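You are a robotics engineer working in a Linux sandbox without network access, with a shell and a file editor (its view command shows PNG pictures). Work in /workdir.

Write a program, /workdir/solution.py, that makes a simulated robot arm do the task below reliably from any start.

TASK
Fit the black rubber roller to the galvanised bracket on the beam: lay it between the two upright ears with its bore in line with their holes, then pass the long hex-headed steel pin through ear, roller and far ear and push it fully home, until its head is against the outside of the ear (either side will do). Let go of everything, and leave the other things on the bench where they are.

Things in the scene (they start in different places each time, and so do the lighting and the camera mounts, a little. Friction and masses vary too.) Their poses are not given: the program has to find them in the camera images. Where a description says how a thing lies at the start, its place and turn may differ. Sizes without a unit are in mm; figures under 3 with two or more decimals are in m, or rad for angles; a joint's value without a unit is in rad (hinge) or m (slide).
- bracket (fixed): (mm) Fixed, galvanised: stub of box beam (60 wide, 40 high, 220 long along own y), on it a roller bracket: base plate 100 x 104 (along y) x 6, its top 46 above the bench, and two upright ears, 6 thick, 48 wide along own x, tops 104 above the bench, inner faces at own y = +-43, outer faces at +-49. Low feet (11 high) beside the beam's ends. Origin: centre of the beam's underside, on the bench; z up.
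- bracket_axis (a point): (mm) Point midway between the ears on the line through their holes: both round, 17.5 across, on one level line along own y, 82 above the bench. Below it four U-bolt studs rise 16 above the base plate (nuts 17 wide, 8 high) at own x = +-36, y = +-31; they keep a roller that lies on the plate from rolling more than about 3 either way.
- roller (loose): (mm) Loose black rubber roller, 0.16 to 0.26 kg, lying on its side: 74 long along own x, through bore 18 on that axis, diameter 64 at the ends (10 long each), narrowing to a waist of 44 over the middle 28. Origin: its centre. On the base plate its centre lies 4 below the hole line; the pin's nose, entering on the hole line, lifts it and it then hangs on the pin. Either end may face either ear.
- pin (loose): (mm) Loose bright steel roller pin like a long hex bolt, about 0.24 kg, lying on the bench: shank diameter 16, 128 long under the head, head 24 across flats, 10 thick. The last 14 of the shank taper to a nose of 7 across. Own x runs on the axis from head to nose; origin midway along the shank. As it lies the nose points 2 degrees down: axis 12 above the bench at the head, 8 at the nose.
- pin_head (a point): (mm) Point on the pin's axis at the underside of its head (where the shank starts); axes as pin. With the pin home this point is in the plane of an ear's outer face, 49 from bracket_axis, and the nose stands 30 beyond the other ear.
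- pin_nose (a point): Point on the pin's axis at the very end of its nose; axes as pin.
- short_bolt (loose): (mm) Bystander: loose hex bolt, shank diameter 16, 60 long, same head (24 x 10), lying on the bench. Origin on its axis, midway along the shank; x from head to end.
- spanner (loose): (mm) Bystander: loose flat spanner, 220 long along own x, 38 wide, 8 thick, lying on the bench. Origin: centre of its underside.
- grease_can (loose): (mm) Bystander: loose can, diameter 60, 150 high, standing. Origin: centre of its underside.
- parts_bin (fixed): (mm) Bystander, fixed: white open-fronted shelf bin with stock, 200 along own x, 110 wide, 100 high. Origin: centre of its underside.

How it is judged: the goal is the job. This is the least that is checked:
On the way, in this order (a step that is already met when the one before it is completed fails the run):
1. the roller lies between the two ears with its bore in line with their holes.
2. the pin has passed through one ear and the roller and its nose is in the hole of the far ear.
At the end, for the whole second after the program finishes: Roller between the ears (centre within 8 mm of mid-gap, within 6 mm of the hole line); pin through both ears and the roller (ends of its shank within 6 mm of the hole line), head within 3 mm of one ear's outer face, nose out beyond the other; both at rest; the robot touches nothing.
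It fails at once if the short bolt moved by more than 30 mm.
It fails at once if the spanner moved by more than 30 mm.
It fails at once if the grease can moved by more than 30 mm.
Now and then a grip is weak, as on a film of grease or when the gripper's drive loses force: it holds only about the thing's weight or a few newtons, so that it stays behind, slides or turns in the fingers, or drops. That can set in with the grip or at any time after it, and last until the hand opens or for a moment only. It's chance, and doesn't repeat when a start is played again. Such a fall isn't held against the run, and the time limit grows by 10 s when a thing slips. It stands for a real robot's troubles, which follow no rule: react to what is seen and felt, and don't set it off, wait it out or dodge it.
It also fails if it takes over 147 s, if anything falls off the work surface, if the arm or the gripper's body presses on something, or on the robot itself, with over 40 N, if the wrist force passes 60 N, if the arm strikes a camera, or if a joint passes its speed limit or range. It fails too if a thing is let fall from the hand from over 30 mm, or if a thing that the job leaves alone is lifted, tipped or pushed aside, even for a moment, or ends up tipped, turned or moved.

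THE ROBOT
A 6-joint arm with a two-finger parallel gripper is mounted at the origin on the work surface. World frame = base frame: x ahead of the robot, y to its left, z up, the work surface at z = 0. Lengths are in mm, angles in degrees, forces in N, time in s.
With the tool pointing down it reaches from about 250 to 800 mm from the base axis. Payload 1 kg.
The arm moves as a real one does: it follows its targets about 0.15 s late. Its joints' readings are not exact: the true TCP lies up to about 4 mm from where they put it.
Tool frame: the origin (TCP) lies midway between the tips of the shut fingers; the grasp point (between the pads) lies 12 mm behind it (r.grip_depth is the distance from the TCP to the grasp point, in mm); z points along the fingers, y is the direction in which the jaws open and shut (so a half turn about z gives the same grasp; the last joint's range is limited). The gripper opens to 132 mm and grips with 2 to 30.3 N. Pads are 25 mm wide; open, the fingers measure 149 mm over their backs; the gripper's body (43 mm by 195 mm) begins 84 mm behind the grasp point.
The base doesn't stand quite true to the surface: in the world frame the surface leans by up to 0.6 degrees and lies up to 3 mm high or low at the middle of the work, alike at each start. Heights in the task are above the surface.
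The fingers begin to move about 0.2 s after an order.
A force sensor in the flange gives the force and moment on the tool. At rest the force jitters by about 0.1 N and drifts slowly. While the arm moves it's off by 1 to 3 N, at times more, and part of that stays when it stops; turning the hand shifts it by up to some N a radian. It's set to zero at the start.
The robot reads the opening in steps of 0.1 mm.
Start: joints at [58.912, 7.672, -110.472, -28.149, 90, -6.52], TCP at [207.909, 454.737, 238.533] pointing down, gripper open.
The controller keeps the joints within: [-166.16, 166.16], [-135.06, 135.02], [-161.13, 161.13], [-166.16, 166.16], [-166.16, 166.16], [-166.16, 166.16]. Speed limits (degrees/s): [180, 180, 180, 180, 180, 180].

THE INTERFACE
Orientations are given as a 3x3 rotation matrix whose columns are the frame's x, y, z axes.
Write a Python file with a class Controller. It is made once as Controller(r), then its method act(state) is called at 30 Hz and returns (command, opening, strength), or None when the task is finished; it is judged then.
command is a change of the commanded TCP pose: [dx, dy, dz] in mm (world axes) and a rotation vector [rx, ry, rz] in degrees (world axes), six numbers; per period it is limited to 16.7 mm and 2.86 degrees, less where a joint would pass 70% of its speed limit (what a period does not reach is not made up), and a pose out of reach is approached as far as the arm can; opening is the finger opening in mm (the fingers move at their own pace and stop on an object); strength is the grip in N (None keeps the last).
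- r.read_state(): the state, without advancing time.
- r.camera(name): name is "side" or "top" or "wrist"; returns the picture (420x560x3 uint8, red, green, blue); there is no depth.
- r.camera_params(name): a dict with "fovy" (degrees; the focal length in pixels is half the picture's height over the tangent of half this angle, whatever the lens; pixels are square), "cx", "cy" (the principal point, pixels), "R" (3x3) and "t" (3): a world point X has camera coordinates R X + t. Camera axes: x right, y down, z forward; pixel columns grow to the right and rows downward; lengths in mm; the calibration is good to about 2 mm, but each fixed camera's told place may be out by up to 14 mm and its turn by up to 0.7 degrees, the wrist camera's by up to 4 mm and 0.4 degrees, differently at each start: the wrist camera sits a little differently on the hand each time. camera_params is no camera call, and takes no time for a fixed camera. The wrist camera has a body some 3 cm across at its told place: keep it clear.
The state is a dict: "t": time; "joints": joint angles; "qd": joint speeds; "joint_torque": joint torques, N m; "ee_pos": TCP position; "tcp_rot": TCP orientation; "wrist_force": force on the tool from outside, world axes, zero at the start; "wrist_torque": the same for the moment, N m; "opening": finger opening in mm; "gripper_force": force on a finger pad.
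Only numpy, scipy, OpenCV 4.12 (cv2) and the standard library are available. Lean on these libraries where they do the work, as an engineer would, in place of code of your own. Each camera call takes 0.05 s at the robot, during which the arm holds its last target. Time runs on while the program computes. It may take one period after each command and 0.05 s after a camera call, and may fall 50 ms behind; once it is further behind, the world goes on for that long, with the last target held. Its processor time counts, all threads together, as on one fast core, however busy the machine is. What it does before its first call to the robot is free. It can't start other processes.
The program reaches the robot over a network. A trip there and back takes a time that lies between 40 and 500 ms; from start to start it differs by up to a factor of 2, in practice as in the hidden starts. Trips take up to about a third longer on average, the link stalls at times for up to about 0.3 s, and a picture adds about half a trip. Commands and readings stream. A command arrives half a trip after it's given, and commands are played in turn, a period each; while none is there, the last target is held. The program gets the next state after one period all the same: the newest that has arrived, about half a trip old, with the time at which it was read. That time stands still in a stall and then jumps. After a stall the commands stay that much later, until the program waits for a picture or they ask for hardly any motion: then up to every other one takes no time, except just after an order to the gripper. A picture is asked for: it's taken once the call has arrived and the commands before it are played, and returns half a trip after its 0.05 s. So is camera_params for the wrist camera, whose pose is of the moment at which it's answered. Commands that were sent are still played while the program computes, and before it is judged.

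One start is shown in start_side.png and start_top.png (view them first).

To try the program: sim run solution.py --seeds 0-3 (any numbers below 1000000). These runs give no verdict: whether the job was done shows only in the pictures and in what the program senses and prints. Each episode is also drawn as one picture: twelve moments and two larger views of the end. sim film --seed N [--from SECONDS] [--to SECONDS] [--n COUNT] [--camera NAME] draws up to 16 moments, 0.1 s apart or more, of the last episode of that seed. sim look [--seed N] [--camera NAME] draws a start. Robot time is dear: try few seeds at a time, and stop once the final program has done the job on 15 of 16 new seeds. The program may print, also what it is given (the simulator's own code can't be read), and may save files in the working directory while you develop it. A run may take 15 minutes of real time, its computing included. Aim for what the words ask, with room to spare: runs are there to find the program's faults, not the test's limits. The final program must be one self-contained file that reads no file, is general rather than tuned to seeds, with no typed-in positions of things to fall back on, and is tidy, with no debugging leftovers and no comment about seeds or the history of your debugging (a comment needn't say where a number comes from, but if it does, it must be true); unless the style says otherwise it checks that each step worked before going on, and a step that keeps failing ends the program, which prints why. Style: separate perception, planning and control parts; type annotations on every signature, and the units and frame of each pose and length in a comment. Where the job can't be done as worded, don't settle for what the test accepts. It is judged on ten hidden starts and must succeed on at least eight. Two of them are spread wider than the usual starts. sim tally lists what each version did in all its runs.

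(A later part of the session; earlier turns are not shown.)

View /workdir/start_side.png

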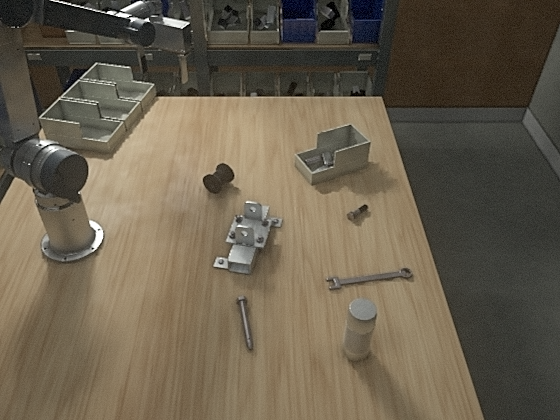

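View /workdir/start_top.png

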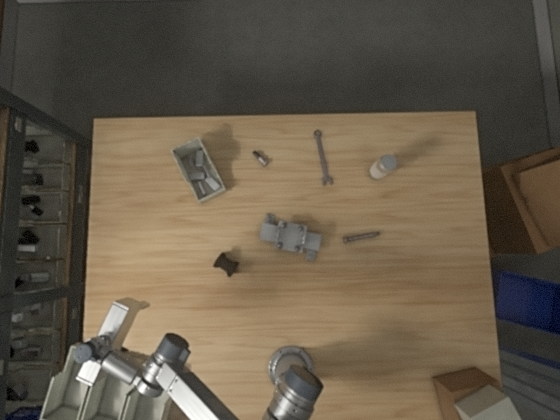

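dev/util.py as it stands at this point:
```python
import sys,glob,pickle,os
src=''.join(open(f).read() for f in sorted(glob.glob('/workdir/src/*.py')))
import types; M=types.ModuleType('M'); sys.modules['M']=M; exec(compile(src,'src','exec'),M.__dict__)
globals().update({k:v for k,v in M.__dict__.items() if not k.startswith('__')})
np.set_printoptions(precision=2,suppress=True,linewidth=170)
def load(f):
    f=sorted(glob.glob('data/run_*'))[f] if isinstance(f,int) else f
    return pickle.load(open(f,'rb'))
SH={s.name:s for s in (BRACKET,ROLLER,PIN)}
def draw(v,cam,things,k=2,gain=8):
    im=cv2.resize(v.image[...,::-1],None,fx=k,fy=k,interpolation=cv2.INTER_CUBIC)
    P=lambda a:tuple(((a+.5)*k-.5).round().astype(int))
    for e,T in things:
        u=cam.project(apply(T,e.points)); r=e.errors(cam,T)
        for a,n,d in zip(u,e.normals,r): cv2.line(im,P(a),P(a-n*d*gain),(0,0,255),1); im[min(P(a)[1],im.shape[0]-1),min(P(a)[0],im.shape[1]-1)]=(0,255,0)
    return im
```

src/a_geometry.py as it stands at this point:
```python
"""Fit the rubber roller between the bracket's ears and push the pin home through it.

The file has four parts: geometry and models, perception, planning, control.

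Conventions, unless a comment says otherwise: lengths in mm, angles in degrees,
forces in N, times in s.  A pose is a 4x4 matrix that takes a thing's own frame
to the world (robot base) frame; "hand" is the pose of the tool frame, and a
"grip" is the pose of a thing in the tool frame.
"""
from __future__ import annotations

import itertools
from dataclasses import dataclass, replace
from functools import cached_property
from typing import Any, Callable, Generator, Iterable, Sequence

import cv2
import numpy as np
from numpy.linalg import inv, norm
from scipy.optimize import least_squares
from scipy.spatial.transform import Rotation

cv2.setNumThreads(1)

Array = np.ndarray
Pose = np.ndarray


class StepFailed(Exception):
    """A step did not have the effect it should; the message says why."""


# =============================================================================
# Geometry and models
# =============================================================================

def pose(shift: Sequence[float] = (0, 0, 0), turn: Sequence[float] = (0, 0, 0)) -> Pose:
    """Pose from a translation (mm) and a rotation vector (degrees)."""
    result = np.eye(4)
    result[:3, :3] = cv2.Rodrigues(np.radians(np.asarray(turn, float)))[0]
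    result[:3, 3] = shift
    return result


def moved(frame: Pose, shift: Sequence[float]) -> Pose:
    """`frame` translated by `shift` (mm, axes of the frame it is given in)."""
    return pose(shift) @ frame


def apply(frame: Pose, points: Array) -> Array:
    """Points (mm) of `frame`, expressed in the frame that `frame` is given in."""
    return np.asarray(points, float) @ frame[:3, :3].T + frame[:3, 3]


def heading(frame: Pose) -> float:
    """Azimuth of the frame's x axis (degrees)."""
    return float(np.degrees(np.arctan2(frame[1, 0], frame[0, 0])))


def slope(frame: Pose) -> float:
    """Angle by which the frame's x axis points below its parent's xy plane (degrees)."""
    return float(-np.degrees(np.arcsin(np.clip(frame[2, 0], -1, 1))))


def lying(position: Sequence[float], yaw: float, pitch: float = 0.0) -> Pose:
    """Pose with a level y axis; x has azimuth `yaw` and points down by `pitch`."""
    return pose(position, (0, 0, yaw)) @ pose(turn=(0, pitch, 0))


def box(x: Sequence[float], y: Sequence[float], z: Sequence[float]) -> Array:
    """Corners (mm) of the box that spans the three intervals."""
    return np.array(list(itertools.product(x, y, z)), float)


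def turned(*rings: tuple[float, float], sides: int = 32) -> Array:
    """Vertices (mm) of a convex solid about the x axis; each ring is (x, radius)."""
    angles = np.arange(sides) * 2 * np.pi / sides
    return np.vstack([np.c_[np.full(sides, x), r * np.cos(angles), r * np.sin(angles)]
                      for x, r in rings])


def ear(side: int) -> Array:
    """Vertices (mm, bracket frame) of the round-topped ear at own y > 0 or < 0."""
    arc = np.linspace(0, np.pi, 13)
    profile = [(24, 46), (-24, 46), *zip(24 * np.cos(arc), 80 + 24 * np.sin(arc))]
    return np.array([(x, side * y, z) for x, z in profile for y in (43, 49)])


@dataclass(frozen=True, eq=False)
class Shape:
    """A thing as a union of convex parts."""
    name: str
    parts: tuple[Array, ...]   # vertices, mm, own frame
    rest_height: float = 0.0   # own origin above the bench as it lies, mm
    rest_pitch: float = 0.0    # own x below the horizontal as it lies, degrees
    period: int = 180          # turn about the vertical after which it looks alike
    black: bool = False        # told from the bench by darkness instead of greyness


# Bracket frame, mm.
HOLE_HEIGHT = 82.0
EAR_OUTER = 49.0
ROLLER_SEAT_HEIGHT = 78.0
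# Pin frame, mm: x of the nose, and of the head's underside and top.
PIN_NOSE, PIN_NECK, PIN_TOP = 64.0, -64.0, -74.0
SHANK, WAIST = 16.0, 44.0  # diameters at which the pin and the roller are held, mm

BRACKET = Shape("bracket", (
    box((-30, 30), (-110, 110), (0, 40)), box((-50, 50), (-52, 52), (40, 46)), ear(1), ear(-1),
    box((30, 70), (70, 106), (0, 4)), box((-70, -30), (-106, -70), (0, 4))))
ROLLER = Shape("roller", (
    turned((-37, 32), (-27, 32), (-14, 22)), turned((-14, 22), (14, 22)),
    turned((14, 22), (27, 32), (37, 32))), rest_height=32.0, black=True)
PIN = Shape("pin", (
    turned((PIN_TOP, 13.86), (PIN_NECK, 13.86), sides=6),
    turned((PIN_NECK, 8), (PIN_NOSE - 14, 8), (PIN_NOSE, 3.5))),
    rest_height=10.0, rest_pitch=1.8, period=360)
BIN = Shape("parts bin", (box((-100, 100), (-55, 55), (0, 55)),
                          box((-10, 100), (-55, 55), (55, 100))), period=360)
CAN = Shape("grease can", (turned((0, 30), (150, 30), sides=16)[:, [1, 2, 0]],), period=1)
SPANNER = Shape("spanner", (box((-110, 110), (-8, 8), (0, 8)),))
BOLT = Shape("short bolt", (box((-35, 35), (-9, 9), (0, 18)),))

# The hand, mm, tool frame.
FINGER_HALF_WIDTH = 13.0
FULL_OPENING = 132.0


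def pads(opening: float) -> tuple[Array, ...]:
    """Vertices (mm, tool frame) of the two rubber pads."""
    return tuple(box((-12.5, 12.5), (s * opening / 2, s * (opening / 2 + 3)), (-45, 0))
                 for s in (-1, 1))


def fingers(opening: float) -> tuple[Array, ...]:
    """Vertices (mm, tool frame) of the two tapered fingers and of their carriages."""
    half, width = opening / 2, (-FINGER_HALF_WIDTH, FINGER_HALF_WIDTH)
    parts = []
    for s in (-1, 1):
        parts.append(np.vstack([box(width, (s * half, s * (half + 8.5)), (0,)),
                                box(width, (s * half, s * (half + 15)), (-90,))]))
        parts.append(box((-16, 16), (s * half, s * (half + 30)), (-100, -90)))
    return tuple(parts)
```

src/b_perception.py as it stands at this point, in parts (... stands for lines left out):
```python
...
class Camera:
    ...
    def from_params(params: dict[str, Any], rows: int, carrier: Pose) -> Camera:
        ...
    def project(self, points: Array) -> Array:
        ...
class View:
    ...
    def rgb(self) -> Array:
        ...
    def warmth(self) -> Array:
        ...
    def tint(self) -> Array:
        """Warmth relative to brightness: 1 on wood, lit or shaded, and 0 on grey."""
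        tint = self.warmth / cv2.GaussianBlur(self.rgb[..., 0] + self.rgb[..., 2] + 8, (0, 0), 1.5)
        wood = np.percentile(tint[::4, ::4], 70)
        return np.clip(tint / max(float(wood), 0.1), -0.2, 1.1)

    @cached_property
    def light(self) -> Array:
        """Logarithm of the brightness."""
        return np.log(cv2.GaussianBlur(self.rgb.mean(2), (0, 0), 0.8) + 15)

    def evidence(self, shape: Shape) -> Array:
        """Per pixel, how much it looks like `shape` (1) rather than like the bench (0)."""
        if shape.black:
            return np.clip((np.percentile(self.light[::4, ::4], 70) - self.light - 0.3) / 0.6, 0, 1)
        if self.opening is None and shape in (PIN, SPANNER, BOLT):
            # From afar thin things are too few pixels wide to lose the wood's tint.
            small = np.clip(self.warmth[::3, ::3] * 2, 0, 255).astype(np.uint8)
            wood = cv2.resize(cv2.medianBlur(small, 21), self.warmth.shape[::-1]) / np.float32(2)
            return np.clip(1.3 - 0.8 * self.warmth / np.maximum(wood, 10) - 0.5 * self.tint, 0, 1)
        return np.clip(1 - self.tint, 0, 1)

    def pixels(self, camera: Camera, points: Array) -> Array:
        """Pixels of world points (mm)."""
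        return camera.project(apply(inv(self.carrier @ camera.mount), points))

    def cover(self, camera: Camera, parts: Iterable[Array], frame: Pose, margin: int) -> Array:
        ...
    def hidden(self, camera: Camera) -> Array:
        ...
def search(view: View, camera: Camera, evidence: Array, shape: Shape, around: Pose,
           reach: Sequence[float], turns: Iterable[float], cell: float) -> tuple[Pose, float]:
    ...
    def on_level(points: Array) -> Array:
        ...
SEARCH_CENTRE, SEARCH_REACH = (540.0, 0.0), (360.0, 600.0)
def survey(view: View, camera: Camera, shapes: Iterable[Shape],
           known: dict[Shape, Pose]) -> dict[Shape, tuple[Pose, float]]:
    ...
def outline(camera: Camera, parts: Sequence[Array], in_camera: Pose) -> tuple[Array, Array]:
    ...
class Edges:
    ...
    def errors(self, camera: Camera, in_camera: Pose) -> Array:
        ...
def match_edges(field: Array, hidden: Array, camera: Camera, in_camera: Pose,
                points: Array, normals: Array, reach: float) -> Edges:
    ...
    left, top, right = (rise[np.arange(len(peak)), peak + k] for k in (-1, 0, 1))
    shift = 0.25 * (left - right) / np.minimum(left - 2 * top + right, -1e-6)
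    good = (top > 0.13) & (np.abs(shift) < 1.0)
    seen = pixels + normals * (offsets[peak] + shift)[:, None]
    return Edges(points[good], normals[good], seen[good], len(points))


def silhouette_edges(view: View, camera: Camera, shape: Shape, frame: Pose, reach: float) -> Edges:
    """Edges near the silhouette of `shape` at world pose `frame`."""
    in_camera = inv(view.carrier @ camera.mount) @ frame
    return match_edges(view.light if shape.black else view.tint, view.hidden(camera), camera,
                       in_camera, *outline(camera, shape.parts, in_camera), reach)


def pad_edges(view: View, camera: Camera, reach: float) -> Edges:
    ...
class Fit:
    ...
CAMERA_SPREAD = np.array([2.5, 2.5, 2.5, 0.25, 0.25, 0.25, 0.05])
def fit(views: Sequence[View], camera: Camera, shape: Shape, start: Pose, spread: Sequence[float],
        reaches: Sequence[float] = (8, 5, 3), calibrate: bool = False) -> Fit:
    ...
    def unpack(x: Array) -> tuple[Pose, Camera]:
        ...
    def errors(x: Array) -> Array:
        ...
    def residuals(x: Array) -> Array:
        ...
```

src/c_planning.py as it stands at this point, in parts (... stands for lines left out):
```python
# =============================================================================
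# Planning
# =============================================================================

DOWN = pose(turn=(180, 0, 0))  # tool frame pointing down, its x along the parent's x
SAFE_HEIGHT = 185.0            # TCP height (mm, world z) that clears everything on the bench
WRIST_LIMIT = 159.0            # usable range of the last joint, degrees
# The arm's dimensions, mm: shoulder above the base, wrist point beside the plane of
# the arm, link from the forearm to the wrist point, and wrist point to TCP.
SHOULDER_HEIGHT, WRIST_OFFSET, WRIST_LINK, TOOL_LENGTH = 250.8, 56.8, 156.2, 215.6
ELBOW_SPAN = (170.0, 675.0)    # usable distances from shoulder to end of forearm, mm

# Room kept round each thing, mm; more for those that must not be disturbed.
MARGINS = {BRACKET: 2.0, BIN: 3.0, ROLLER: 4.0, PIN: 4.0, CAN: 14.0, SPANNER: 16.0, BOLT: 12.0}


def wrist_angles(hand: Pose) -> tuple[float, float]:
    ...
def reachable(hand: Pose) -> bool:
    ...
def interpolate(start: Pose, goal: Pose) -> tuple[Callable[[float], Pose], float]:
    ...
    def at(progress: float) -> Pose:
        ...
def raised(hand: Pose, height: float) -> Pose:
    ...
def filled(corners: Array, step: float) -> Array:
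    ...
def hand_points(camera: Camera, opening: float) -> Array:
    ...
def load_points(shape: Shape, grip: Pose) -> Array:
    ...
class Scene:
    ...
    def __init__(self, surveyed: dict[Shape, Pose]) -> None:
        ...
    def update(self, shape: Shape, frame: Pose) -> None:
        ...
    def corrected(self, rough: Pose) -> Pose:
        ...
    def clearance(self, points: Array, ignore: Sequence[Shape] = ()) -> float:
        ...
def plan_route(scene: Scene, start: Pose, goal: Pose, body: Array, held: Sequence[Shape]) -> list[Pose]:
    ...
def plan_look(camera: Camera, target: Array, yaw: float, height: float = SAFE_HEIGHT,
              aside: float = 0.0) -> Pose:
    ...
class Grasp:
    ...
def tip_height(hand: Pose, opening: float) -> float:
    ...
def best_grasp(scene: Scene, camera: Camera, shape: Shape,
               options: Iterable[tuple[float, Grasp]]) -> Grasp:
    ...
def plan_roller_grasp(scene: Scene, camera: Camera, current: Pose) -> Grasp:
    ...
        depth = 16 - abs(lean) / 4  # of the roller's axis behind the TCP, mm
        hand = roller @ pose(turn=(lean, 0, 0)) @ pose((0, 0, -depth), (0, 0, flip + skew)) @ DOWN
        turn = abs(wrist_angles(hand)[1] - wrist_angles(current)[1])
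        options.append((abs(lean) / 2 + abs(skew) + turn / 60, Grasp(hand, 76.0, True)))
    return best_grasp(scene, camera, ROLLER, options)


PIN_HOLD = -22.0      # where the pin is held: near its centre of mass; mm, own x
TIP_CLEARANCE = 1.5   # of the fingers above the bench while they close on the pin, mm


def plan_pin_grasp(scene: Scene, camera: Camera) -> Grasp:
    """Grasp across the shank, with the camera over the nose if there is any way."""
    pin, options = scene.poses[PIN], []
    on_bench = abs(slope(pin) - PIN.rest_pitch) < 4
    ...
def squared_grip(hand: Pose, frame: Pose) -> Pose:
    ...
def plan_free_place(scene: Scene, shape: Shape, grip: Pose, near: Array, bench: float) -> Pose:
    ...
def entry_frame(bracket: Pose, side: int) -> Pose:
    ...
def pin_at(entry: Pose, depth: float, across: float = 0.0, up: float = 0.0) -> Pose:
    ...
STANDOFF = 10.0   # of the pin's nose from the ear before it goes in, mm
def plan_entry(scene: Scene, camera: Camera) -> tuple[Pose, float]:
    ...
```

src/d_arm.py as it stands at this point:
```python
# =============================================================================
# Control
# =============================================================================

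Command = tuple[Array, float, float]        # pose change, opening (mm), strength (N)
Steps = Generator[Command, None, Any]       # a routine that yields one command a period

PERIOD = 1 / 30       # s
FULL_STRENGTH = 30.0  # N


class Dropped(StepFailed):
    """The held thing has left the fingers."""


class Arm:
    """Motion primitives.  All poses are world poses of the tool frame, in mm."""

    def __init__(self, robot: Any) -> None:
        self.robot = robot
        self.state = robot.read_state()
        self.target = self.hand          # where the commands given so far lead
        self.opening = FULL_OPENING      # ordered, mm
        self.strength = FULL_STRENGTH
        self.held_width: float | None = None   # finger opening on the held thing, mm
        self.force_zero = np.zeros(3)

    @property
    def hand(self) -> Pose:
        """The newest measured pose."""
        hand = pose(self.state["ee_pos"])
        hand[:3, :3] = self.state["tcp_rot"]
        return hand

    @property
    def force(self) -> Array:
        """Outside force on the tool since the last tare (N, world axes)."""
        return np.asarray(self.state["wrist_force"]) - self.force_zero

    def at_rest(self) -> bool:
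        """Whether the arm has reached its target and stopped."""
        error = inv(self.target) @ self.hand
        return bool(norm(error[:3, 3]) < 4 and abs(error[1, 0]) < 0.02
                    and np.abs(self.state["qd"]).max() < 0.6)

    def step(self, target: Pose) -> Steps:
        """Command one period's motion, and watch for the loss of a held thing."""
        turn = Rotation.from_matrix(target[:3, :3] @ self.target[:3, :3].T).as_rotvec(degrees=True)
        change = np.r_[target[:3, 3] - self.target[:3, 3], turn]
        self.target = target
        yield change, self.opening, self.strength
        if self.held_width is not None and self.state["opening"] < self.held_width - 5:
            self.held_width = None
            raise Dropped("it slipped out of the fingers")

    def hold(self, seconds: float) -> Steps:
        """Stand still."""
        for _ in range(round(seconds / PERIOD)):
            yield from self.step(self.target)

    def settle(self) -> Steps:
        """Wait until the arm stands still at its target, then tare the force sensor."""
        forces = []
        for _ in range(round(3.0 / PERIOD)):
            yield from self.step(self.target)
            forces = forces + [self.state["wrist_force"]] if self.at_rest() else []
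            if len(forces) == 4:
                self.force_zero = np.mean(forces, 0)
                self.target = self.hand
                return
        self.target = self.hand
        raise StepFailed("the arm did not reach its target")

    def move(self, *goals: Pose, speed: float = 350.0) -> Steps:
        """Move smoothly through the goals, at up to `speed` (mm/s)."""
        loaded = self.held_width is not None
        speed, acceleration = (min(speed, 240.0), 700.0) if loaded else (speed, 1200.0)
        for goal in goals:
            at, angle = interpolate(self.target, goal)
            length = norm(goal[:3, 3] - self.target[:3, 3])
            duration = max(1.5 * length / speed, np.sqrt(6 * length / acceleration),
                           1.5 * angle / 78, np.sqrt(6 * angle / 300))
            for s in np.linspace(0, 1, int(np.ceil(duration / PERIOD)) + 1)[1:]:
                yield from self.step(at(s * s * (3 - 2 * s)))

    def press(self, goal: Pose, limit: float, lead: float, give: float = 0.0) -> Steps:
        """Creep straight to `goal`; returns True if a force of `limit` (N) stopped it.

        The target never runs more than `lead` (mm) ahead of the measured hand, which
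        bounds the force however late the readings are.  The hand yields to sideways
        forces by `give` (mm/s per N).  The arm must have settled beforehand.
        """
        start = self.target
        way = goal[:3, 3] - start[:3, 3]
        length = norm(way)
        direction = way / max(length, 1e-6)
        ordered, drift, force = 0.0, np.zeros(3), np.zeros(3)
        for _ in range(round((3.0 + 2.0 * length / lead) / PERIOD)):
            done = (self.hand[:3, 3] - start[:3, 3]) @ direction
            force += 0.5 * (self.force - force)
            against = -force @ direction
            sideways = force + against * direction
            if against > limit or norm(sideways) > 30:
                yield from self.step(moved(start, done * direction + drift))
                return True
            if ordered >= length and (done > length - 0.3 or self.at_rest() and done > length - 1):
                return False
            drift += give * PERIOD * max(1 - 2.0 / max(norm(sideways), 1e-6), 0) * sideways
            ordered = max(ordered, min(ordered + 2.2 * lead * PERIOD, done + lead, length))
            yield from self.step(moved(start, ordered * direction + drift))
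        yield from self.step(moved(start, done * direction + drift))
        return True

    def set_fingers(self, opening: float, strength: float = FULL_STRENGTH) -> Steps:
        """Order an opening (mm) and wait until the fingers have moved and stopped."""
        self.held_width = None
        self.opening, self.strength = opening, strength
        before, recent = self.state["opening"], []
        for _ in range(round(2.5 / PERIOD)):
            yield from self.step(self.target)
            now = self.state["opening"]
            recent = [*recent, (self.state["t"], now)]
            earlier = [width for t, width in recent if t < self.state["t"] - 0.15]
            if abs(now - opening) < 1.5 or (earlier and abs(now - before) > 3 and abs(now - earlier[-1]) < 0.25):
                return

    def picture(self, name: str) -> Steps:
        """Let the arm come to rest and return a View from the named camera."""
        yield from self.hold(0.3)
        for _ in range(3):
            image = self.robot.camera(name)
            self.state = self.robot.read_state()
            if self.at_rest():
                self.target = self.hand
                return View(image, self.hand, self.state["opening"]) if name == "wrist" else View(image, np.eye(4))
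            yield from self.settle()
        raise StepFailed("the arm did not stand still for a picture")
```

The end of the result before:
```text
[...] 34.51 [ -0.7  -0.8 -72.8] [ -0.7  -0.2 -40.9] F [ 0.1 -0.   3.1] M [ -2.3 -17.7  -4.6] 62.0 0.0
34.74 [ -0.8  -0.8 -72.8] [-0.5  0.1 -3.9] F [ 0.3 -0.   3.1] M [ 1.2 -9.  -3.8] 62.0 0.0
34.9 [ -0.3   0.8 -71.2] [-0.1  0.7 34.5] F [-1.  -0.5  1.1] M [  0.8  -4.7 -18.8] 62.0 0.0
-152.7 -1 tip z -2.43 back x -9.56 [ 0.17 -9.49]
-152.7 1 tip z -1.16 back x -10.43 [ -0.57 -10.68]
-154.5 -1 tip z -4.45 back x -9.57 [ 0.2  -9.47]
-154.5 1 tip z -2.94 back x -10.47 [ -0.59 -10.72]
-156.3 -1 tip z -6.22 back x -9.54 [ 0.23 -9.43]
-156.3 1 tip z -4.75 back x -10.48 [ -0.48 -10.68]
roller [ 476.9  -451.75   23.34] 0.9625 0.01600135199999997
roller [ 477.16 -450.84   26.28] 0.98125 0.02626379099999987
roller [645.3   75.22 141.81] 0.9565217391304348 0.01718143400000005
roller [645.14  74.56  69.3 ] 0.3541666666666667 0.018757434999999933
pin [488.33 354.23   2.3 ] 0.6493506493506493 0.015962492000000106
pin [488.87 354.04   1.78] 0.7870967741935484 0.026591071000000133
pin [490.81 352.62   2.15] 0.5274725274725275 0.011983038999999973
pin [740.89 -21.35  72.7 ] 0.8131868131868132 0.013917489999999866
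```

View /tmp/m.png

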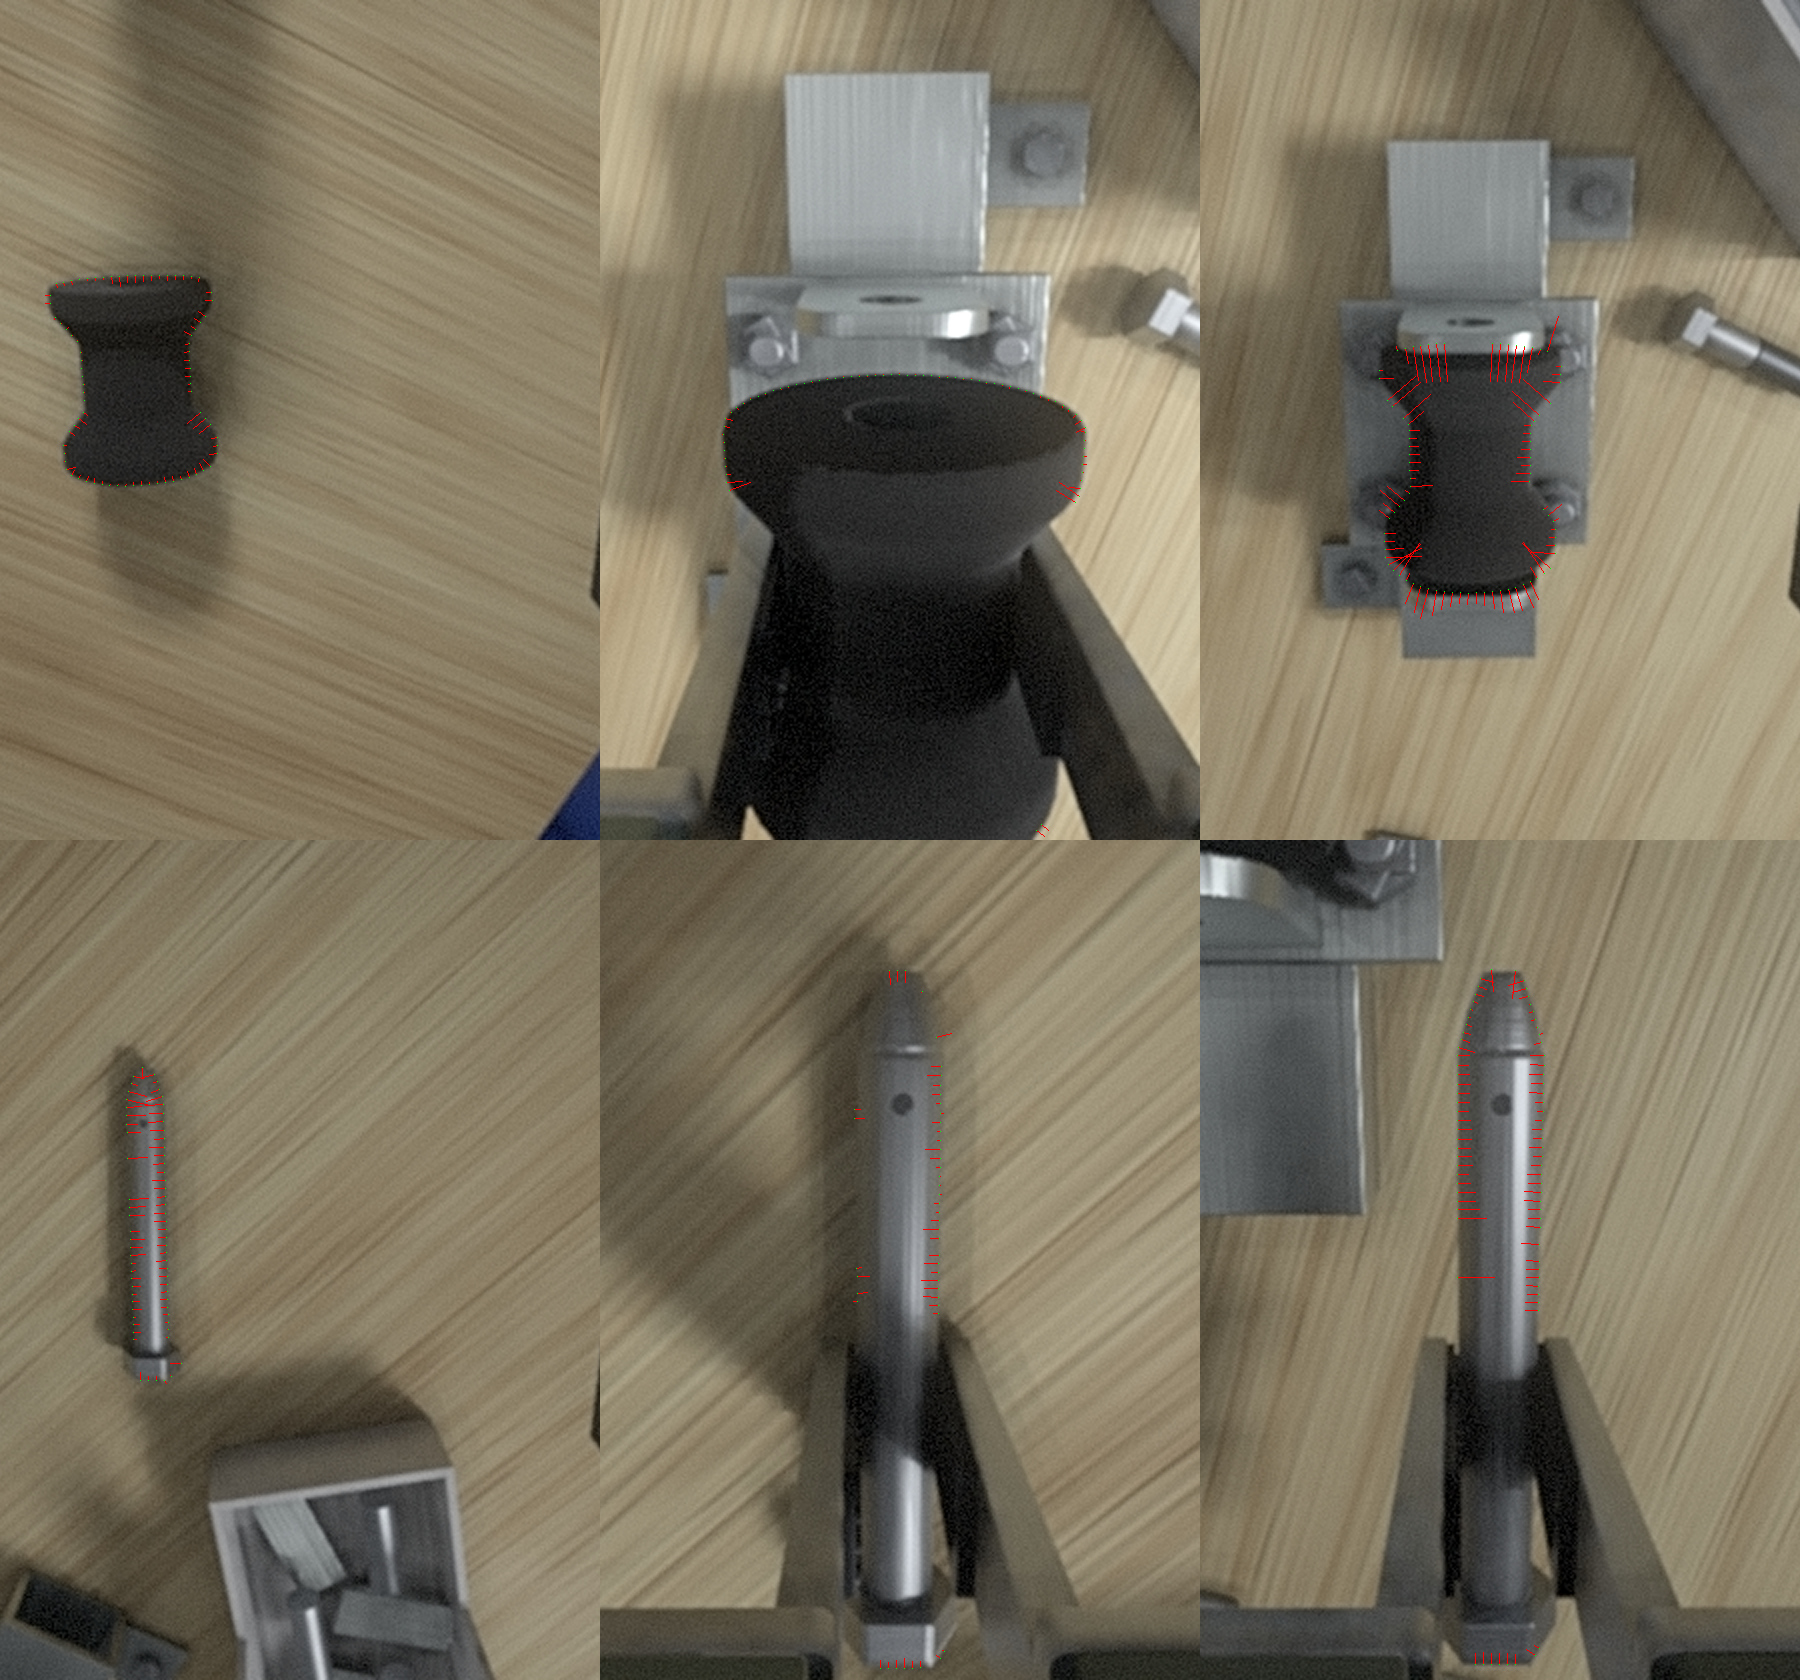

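```bash
cd /workdir; for s in $(seq 200 259); do f=$(sim look --seed $s --camera wrist | awk '{print $2}'); mv $f data/look/wrist_$s.png; done
cat > dev/t5.py <<'E'
import sys;sys.path.insert(0,'dev')
from util import *
d=load(-1); cam=replace(Camera(*d['fits'][0]['cam']),radial=-.041)
# free-standing edge lines: tip edges (along x) and back edges (along z) of both pads
def model(g):
    P=[];N=[]
    for i,s in enumerate((-1,1)):
        y=s*131.8/2; tz,bx=g[2*i:2*i+2]
        for a,b in (((-8,y,tz),(8,y,tz)),((bx,y,-6),(bx,y,-40))):
            p=np.linspace(a,b,14); u=cam.project(apply(inv(cam.mount),p)); t=u[-1]-u[0]; n=np.array([t[1],-t[0]])/norm(t); n*=np.sign(n[0])*-s
            P.append(p);N.append(np.tile(n,(14,1)))
    return np.vstack(P),np.vstack(N)
g=np.array([-2,-10,-1,-10.5]);Es=[]
for f in sorted(glob.glob('data/look/wrist_*.png')):
    v=View(cv2.imread(f)[...,::-1].copy(),np.eye(4),131.8); L=cv2.GaussianBlur(v.rgb.mean(2),(0,0),.8); L/=np.percentile(L,70); x=np.zeros(3)
    P,N=model(g)
    for reach,fld in ((14,v.light),(6,v.light),(3,L)):
        e=match_edges(fld,np.zeros((420,560),bool),cam,inv(moved(cam.mount,x)),P,N,reach)
        o=least_squares(lambda x:e.errors(cam,inv(moved(cam.mount,x))),x,loss='cauchy',f_scale=reach/4);x=o.x
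    Es.append(np.r_[x,np.median(abs(o.fun)),len(o.fun),[o.fun[(np.sign(e.points[:,1])==s)&((e.points[:,2]>-4)==t)].mean() for s in (-1,1) for t in (1,0)]])
Es=np.array(Es);print(Es[:20]);print('mean',Es.mean(0),'\nstd',Es.std(0),'\n',Es.min(0),'\n',Es.max(0));print(np.sort(norm(Es[:,:3]-Es[:,:3].mean(0),axis=1)))
E
python3 dev/t5.py
```

```text
[[ 2.27  2.16  3.29  0.09 56.   -0.07  0.05  0.04 -0.05]
 [ 3.74 -1.03  2.75  0.43 56.   -1.01  0.59  0.31 -0.35]
 [-0.15  0.36  1.1   0.23 56.    0.46 -0.24 -0.17  0.22]
 [ 1.28  0.65  2.41  0.3  56.   -2.42  0.41  0.18 -0.21]
 [ 3.66  1.19  1.52  0.24 56.   -0.59  0.32  0.2  -0.23]
 [ 1.86 -1.02 -1.11  0.2  56.   -0.37  0.22  0.16 -0.18]
 [ 1.14  0.46  1.37  0.15 56.   -0.04  0.19  0.01 -0.03]
 [-2.27  1.57  4.42  0.41 56.   -0.99  0.56  0.29 -0.35]
 [-0.91 -0.44  1.36  0.12 56.    0.11 -0.12 -0.06  0.06]
 [-2.37  2.07  2.7   0.34 56.   -0.8   0.4   0.26 -0.34]
 [-0.58 -2.06  5.56  0.33 56.   -1.69  0.42  0.25 -0.29]
 [ 0.72  0.3   4.52  0.17 56.   -0.26  0.21  0.15 -0.17]
 [ 3.07 -2.83  2.35  0.11 56.    0.08 -0.04 -0.03  0.04]
 [-0.62  0.19  3.05  0.38 56.   -0.87  0.57  0.27 -0.35]
 [ 4.31  1.46  3.98  0.23 56.   -0.17  0.13  0.09 -0.11]
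 [ 1.7  -0.89  3.7   0.36 56.   -0.79  0.42  0.27 -0.32]
 [-0.44 -1.32  2.43  0.41 56.   -0.94  0.61  0.29 -0.35]
 [-0.08 -0.64  1.41  0.16 56.    0.14 -0.07 -0.04  0.04]
 [-1.19 -2.54  0.27  0.1  56.   -0.05  0.01  0.01 -0.02]
 [ 1.71 -1.94  1.84  0.18 56.   -0.16  0.04  0.04 -0.06]]
mean [ 0.99 -0.7   2.8   0.25 55.79 -0.48  0.34  0.15 -0.19] 
std [1.84 1.67 1.65 0.1  0.72 0.51 0.33 0.12 0.15] 
 [-2.7  -3.35 -1.11  0.09 52.   -2.42 -0.24 -0.18 -0.37] 
 [ 4.31  2.67  5.56  0.43 56.    0.5   1.93  0.31  0.24]
[0.91 1.16 1.16 1.43 1.51 1.61 1.66 1.71 1.73 1.73 1.74 1.76 1.78 1.82 1.84 1.85 1.94 2.01 2.14 2.24 2.3  2.4  2.42 2.46 2.56 2.64 2.67 2.73 2.76 2.77 2.96 2.99 3.
 3.02 3.14 3.16 3.17 3.26 3.27 3.31 3.37 3.44 3.46 3.47 3.47 3.5  3.51 3.57 3.59 3.6  3.7  3.75 3.81 3.83 4.01 4.02 4.05 4.08 4.13 4.14 4.29 4.35 4.74]
```

```bash
cd /workdir; python3 - <<'E'
def sub(f,a,b,c=1):
    s=open(f).read(); assert s.count(a)>=1,(f,a); open(f,'w').write(s.replace(a,b) if c==0 else s.replace(a,b,c))
def between(f,a,b,new):
    s=open(f).read(); i=s.index(a); j=s.index(b,i) if b else len(s); open(f,'w').write(s[:i]+new+s[j:])
A,B,C,D='src/a_geometry.py','src/b_perception.py','src/c_planning.py','src/d_arm.py'
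between(A,'    arc = np.linspace(0, np.pi, 13)','    return np.array([(x, side','''    arc = np.linspace(0, np.pi / 2, 5)
    half = [(24, 46), *zip(12 + 12 * np.cos(arc), 92 + 12 * np.sin(arc))]
    profile = half + [(-x, z) for x, z in half]
''')
sub(A,'round-topped ear','round-cornered ear')
sub(A,'box((30, 70), (70, 106), (0, 4)), box((-70, -30), (-106, -70), (0, 4))','box((30, 70), (71, 105), (0, 4)), box((-70, -30), (-105, -71), (0, 4))')
between(A,'def pads(','def fingers(','''def pad_lines(opening: float) -> list[tuple[Array, Array]]:
    """Ends (mm, tool frame) of the pads' tip and back edges, which show against the bench."""
    lines = []
    for y, tip, back in ((-opening / 2, -3.8, -10.8), (opening / 2, -2.8, -11.3)):
        lines += [(np.array([-8, y, tip]), np.array([8, y, tip])),
                  (np.array([back, y, -8]), np.array([back, y, -40]))]
    return lines


''')
sub(B,'''    def light(self) -> Array:
        """Logarithm of the brightness."""
        return np.log(cv2.GaussianBlur(self.rgb.mean(2), (0, 0), 0.8) + 15)
''','''    def light(self) -> Array:
        """Brightness: about 1 on lit wood."""
        light = cv2.GaussianBlur(self.rgb.mean(2), (0, 0), 0.8)
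        return light / max(float(np.percentile(light[::4, ::4], 70)), 20.0)

    @cached_property
    def log_light(self) -> Array:
        """Logarithm of the brightness, in which black stands out more than shadow does."""
        return np.log(self.light + 0.12)

    def dark_field(self, reach: float) -> Array:
        """Map for a black thing's edges: sure from afar, unbiased within a few pixels."""
        return self.log_light if reach > 3 else 1.5 * self.light
''')
sub(B,"(np.percentile(self.light[::4, ::4], 70) - self.light - 0.3) / 0.6","(-0.2 - self.log_light) / 0.6")
between(B,'def silhouette_edges(','@dataclass\nclass Fit','''def silhouette_edges(view: View, hidden: Array, camera: Camera, shape: Shape, frame: Pose,
                     reach: float) -> Edges:
    """Edges near the silhouette of `shape` at world pose `frame`."""
    in_camera = inv(view.carrier @ camera.mount) @ frame
    return match_edges(view.dark_field(reach) if shape.black else view.tint, hidden, camera,
                       in_camera, *outline(camera, shape.parts, in_camera), reach)


def pad_edges(view: View, camera: Camera, reach: float) -> Edges:
    """Edges near the free sides of the finger pads."""
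    in_camera, points, normals = inv(camera.mount), [], []
    for ends in pad_lines(view.opening):
        first, last = camera.project(apply(in_camera, np.array(ends)))
        normal = (last - first)[::-1] * (1, -1) / norm(last - first)
        points.append(np.linspace(*ends, 14))
        normals.append(np.tile(normal * -np.sign(normal[0] * ends[0][1]), (14, 1)))
    return match_edges(view.dark_field(reach), np.zeros(view.light.shape, bool), camera, in_camera,
                       np.vstack(points), np.vstack(normals), reach)


''')
between(B,'@dataclass\nclass Fit',None,'''@dataclass
class Fit:
    """Result of fitting a shape to pictures."""
    frame: Pose      # world pose of the thing, mm
    camera: Camera
    support: float   # share of the silhouette in view that lies on an edge
    matched: Array   # the silhouette points that do, mm, own frame


# How far the wrist camera may be from its told calibration: mm, degrees, radial term.
CAMERA_SPREAD = np.array([2.5, 2.5, 2.5, 0.2, 0.2, 0.2, 0.04])


def fit(views: Sequence[View], camera: Camera, shape: Shape, start: Pose, spread: Sequence[float],
        reaches: Sequence[float] = (8, 5, 3), calibrate: bool = False,
        screen: tuple[Sequence[Array], Pose] = ((), np.eye(4))) -> Fit:
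    """Refine a world pose until the shape's silhouette lies on the edges in all views.

    `spread` is how far the pose may be from `start` (mm and degrees, own axes), and
    `reaches` how far edges are looked for in each round (pixels).  `screen` gives
    parts, and their world pose, on which no edge is trusted.  With `calibrate` the
    wrist camera's mount and lens are refined too, with the help of the finger pads.
    """
    # Unknowns, each in units of its spread: pose, edge bias (pixels), a small
    # picture shift per view (pixels) for the arm's own errors, and the camera.
    scale = np.r_[spread, 1.5 if shape is PIN else 0.3, np.full(2 * len(views), 0.3),
                  CAMERA_SPREAD if calibrate else []]
    from_world = [inv(view.carrier) for view in views]
    hidden = [view.hidden(camera) | view.cover(camera, *screen, 3) for view in views]

    def unpack(x: Array) -> tuple[Pose, Camera]:
        v = x * scale
        lens = camera if not calibrate else replace(
            camera, mount=camera.mount @ pose(v[-7:-4], v[-4:-1]), radial=camera.radial + v[-1])
        return start @ pose(v[:3], v[3:6]), lens

    def biased(points: Array) -> Array:
        # The pin's round flanks mirror the wood and so look too narrow; its ends do not.
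        return (shape is not PIN) | ((points[:, 0] > PIN_NECK) & (points[:, 0] < PIN_NOSE - 0.3))

    def errors(x: Array) -> Array:
        frame, lens = unpack(x)
        v, from_tool = x * scale, inv(lens.mount)
        return np.concatenate([
            e.errors(lens, from_tool @ to_tool @ frame) + v[6] * biased(e.points)
            + e.normals @ v[7 + 2 * i:9 + 2 * i] for i, (e, to_tool) in enumerate(zip(edges, from_world))])

    def residuals(x: Array) -> Array:
        lens = unpack(x)[1]
        pixels = np.concatenate([errors(x), *(e.errors(lens, inv(lens.mount)) for e in on_pads)])
        # Cauchy loss on the edges only, so that the priors keep their full pull.
        return np.r_[soft * np.sign(pixels) * np.sqrt(np.log1p((pixels / soft) ** 2)), x]

    x = np.zeros(len(scale))
    for reach in reaches:
        frame, lens = unpack(x)
        soft = reach / 4
        edges = [silhouette_edges(view, mask, lens, shape, frame, reach) for view, mask in zip(views, hidden)]
        on_pads = [pad_edges(view, lens, reach) for view in views if calibrate]
        x = least_squares(residuals, x, max_nfev=6).x
    matched = np.vstack([e.points for e in edges])[np.abs(errors(x)) < 1.5]
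    return Fit(*unpack(x), len(matched) / max(sum(e.expected for e in edges), 30), matched)


''')
sub(C,'SAFE_HEIGHT = 185.0','SAFE_HEIGHT = 175.0');sub(C,'(170.0, 675.0)','(170.0, 683.0)')
sub(C,'PIN_HOLD = -22.0      # where the pin is held: near its centre of mass; mm, own x','PIN_HOLD = -28.0      # where the pin is held, with both its ends in view; mm, own x')
sub(C,'TIP_CLEARANCE = 1.5 ','TIP_CLEARANCE = 3.0 ')
between(D,'    def at_rest(','    def step(','''    def still(self) -> bool:
        """Whether all joints have stopped."""
        return bool(np.abs(self.state["qd"]).max() < 0.8)

    def on_target(self) -> bool:
        """Whether the hand is about where it was told to go."""
        error = inv(self.target) @ self.hand
        return bool(norm(error[:3, 3]) < 3.5 and norm(error[:3, :3] - np.eye(3)) < 0.025)

''')
between(D,'    def settle(','    def move(','''    def catch_up(self, seconds: float) -> Steps:
        """Wait until all commands have been played and the readings are `seconds` past them."""
        yield from self.hold(seconds)
        self.robot.camera_params("wrist")  # is answered only after the commands before it
        self.state = self.robot.read_state()

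    def settle(self) -> Steps:
        """Wait until the arm stands still at its target, then tare the force sensor."""
        for _ in range(2):
            yield from self.catch_up(0.35)
            forces = []
            for _ in range(round(1.5 / PERIOD)):
                yield from self.hold(PERIOD)
                forces = forces + [self.state["wrist_force"]] if self.still() else []
                if len(forces) == 4:
                    break
            if self.on_target():
                self.force_zero = np.mean(forces or [self.state["wrist_force"]], 0)
                # Commands are relative, so the remembered target is eased towards the readings.
                self.target = interpolate(self.target, self.hand)[0](0.3)
                return
            goal, self.target = self.target, self.hand
            if self.force[2] > 10:
                break
            yield from self.move(goal, speed=60)
        raise StepFailed("the arm did not reach its target")

''')
between(D,'    def press(',None,'''    def press(self, goal: Pose, limit: float, lead: float, give: float = 0.0) -> Steps:
        """Creep straight to `goal`; returns the hand's pose if something stopped it, else None.

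        It stops at a force of `limit` (N), or when it makes no headway.  The target
        never runs more than `lead` (mm) ahead of the measured hand, which bounds the
        force however late the readings are.  The hand yields to sideways forces by
        `give` (mm/s per N).  The arm must have settled beforehand.
        """
        start = self.target
        way = goal[:3, 3] - start[:3, 3]
        length = norm(way)
        direction = way / max(length, 1e-6)
        ordered, drift, force = 0.0, np.zeros(3), np.zeros(3)
        mark, marked_at = -np.inf, 0.0
        while True:
            done = (self.hand[:3, 3] - start[:3, 3]) @ direction
            force += 0.5 * (self.force - force)
            against = -force @ direction
            sideways = force + against * direction
            if done > mark + 0.3:
                mark, marked_at = done, self.state["t"]
            idle = self.state["t"] - marked_at
            if ordered >= length and against < limit and done > length - (0.4 if idle < 0.4 else 1.5):
                return None
            if against > limit or norm(sideways) > 25 or idle > (1.0 if against > limit / 2 else 2.5):
                contact = self.hand
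                yield from self.step(moved(start, done * direction + drift))
                return contact
            drift += give * PERIOD * max(1 - 2.5 / max(norm(sideways), 1e-6), 0) * sideways
            ordered = max(ordered, min(ordered + 2.2 * lead * PERIOD, done + lead, length))
            yield from self.step(moved(start, ordered * direction + drift))

    def order_fingers(self, opening: float, strength: float = FULL_STRENGTH) -> float:
        """Order an opening (mm); returns the time (s) that the fingers need to get there."""
        self.held_width = None
        self.opening, self.strength = opening, strength
        return 0.35 + abs(opening - self.state["opening"]) / 220

    def release(self, opening: float) -> Steps:
        """Open the fingers to `opening` (mm) and check that they did."""
        yield from self.catch_up(self.order_fingers(opening))
        for _ in range(round(1.5 / PERIOD)):
            if abs(self.state["opening"] - opening) < 3:
                return
            yield from self.hold(PERIOD)
        raise StepFailed("the fingers did not open")

    def grasp(self, width: float) -> Steps:
        """Close the fingers on a thing `width` (mm) thick and check that they have it."""
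        yield from self.catch_up(self.order_fingers(0.0) - width / 220 + 0.1)
        for _ in range(round(1.0 / PERIOD)):
            if abs(self.state["opening"] - width) < 2.5:
                self.held_width = self.state["opening"]
                return
            yield from self.hold(PERIOD)
        raise StepFailed(f"the fingers closed to {self.state['opening']:.0f} mm instead of {width:.0f}")

    def picture(self, name: str, settled: bool = False) -> Steps:
        """Return a View from the named camera, taken with the arm at rest."""
        for _ in range(3):
            yield from self.hold(0.0 if settled else 0.45)
            image = self.robot.camera(name)
            self.state = self.robot.read_state()
            if self.still() and self.on_target():
                if name == "wrist":
                    return View(image, self.hand, self.state["opening"])
                return View(image, np.eye(4))
            yield from self.settle()
            settled = True
        raise StepFailed("the arm did not stand still for a picture")


''')
E
cat > dev/e_cal.py <<'E'
class Controller:
    def __init__(s,r): s.r=r; s.arm=Arm(r); s.g=s.run()
    def act(s,st): s.arm.state=st; return next(s.g,None)
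    def say(s,*a): print(round(s.arm.state['t'],1),*a)
    def run(s):
        arm=s.arm
        s.cam=Camera.from_params(s.r.camera_params('wrist'),420,arm.hand); top=Camera.from_params(s.r.camera_params('top'),420,np.eye(4))
        v=yield from arm.picture('top',True)
        r=survey(v,top,(BRACKET,BIN,ROLLER,CAN,SPANNER,PIN),{}); s.scene=Scene({k:p for k,(p,_) in r.items()})
        B=r[BRACKET][0]; a=(heading(B)+90)%180-90; vs=[]; c=apply(B,(0,0,30))
        for yaw in (90,0,-90):
            yield from arm.move(plan_look(s.cam,c,a+yaw)); yield from arm.settle(); vs.append((yield from arm.picture('wrist',True)))
            if len(vs)==1: B,sc=search(vs[0],s.cam,vs[0].evidence(BRACKET),BRACKET,B,(40,40),range(-6,7,2),1.5)
        f=fit(vs,s.cam,BRACKET,B,(8,8,4,.5,.5,3),(14,8,5,3,3),calibrate=True); B=f.frame
        s.say('B',B[:3,3],B[2,:2]*57.3,f.support,'cam',f.camera.mount[:3,3]-s.cam.mount[:3,3],Rotation.from_matrix((inv(s.cam.mount)@f.camera.mount)[:3,:3]).as_rotvec(degrees=True),f.camera.radial); s.cam=f.camera; s.scene.update(BRACKET,B)
        E=min([entry_frame(B,k) for k in (1,-1)],key=lambda E:abs(wrist_angles(E@DOWN)[1]-wrist_angles(arm.target)[1]))
        arm.opening=0
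        H=lambda x,y,z:E@pose((x,y,z))@DOWN
        yield from arm.move(H(-30,0,90),H(-30,0,-42+5)); yield from arm.settle()
        h=yield from arm.press(H(-30,0,-42-6),4,1.5); s.say('beam top err',h is not None and (inv(E)@h)[2,3]+42,arm.force)
        yield from arm.move(H(-18,0,5)); yield from arm.settle()
        h=yield from arm.press(H(-8,0,5),4,2.5); s.say('ear face',h is not None and (inv(E)@h)[0,3],arm.force)
        yield from arm.move(H(-30,0,5),H(-30,-44,0),H(-30,-44,-55)); yield from arm.settle()
        h=yield from arm.press(H(-30,-32,-55),4,2.5); s.say('beam side',h is not None and (inv(E)@h)[1,3],arm.force)
        yield from arm.move(H(-30,-46,-55),H(-30,-46,95)); arm.opening=132
        g=s.scene.poses[PIN]; vs=[]
        for k in range(2):
            yield from arm.move(plan_look(s.cam,g[:3,3],heading(g),aside=50*(2*k-1)))
            v=yield from arm.picture('wrist'); vs.append(v)
            if k==0: g,sc=search(v,s.cam,v.evidence(PIN)*~v.hidden(s.cam),PIN,g,(40,40),[f+t for f in (0,180) for t in range(-12,13,3)],1.0)
            f=fit(vs,s.cam,PIN,g,(5,5,3,.01,.3,5)); s.say('pin',sc,f.frame[:3,3],heading(f.frame),f.support)
        s.scene.update(PIN,f.frame)
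        g=plan_pin_grasp(s.scene,s.cam); arm.opening=g.opening
        yield from arm.move(raised(g.hand,SAFE_HEIGHT),moved(g.hand,(0,0,2))); yield from arm.settle()
        h=yield from arm.press(moved(g.hand,(0,0,-9)),4,1.5); tz=tip_height(h,g.opening); s.say('bench',tz,'err',tz-(f.frame[2,3]-10),arm.force,g.usable)
        pin=f.frame.copy(); pin[2,3]=tz+10
        yield from arm.move(moved(h,(0,0,3))); yield from arm.settle(); yield from arm.grasp(16)
        v=yield from arm.picture('wrist'); grip=squared_grip(v.carrier,pin)
        f=fit([v],s.cam,PIN,v.carrier@grip,(3,1,3,.01,.3,1)); s.say('in hand',grip[:3,3],(inv(grip)@inv(v.carrier)@f.frame)[:3,3],f.support)
        yield from arm.move(moved(arm.target,(0,0,60))); yield from arm.hold(2)
        v=yield from arm.picture('wrist')
        f=fit([v],s.cam,PIN,v.carrier@grip,(3,1,3,.01,.3,1)); s.say('in hand',(inv(grip)@inv(v.carrier)@f.frame)[:3,3],f.support)
        yield from arm.move(moved(arm.target,(0,0,-59))); yield from arm.release(30)
E
cat src/[a-d]*.py dev/e_cal.py dev/wrap.py > dev/probe3.py; sim run dev/probe3.py --seeds 2-4
```

```text
seed 2: ran (59.44 s, 0.57 s of it while the program computed)
  peaks (forces smoothed over 0.04 s; joint_speed as a share of its limit): {'wrist_N': 24.45, 'joint_speed': 0.43}
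  printed:
    13.6 B [621.13 -36.87  -1.26] [0.11 0.22] 0.9057239057239057 cam [ 4.17 -0.   -4.4 ] [ 0.16 -0.29 -0.23] 0.10405522700594222
    20.8 beam top err -2.0705454859749963 [-7.64  0.1   7.66]
    25.4 ear face -10.965292892720214 [ 3.56  3.39 -1.72]
    30.8 beam side -37.99773805511643 [-7.31  0.16  5.49]
    38.9 pin 0.6596493721008301 [509.16 394.52   6.52] -155.38415332735462 0.8333333333333334
    41.0 pin 0.6596493721008301 [508.37 393.9    9.01] -155.42857348328477 0.8291139240506329
    48.5 bench -6.481551308985882 err -5.4937339051673355 [-3.73 -3.85  6.17] True
    52.0 in hand [ 28.04  -0.   -10.04] [-4.56 -0.98 -1.65] 0.4752475247524752
    56.1 in hand [-4.6  -1.56 -2.09] 0.5473684210526316
    saved data/run_214263662.pkl
seed 3: ran (57.63 s, 0.56 s of it while the program computed)
  peaks (forces smoothed over 0.04 s; joint_speed as a share of its limit): {'wrist_N': 29.17, 'joint_speed': 0.43}
  printed:
    13.9 B [ 511.33 -114.01   -0.43] [-0.3   0.11] 0.9365853658536586 cam [ 0.66 -0.13 -1.8 ] [ 0.24 -0.03  0.06] 0.08859191080053082
    21.2 beam top err -2.0019875839222863 [-4.46  0.99  7.59]
    25.8 ear face -11.72202614257398 [-2.27  5.56  4.6 ]
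    31.2 beam side -38.38283664620667 [-7.27  0.04  6.6 ]
    37.6 pin 0.6216353178024292 [486.87 239.76   8.44] 115.97948130069928 0.8571428571428571
    39.8 pin 0.6216353178024292 [487.14 239.42   8.34] 115.84848417996783 0.7784810126582279
    46.3 bench -4.236109870096508 err -2.5759713351943603 [-5.76 -0.41  7.99] True
    50.1 in hand [28.28 -0.   -6.94] [-2.78 -0.16 -0.5 ] 0.20408163265306123
    54.2 in hand [-2.77 -0.79 -0.57] 0.2
    saved data/run_214261984.pkl
seed 4: ran (50.7 s, 0.57 s of it while the program computed)
  peaks (forces smoothed over 0.04 s; joint_speed as a share of its limit): {'wrist_N': 28.59, 'joint_speed': 0.43}
  printed:
    12.6 B [596.07 -64.35  -1.9 ] [0.59 0.27] 0.9478827361563518 cam [-0.24  0.03 -6.04] [ 0.3  -0.08  0.14] 0.07215830122532488
    18.6 beam top err -0.9879729407898097 [-5.92  0.23  7.27]
    23.1 ear face -11.081610526032165 [ 4.13  4.61 -2.  ]
    28.1 beam side -37.76302381921596 [-6.34  0.98  5.69]
    31.8 pin 0.7373310923576355 [555.42 223.69   5.87] -31.693062203931884 0.7692307692307693
    33.8 pin 0.7373310923576355 [555.79 223.78   7.3 ] -31.929478902001218 0.74375
    40.0 bench -4.735012569756639 err -2.039075712874097 [-4.25 -2.48  7.1 ] True
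    43.4 in hand [28.04 -0.   -5.46] [-1.16 -1.28 -0.62] 0.3473684210526316
    47.4 in hand [-1.15  0.24 -0.81] 0.35051546391752575
    saved data/run_214258104.pkl
seed 2 drawn, picture: /workdir/pics/film_6_2.png
seed 3 drawn, picture: /workdir/pics/film_6_3.png
seed 4 drawn, picture: /workdir/pics/film_6_4.png
3 run
```

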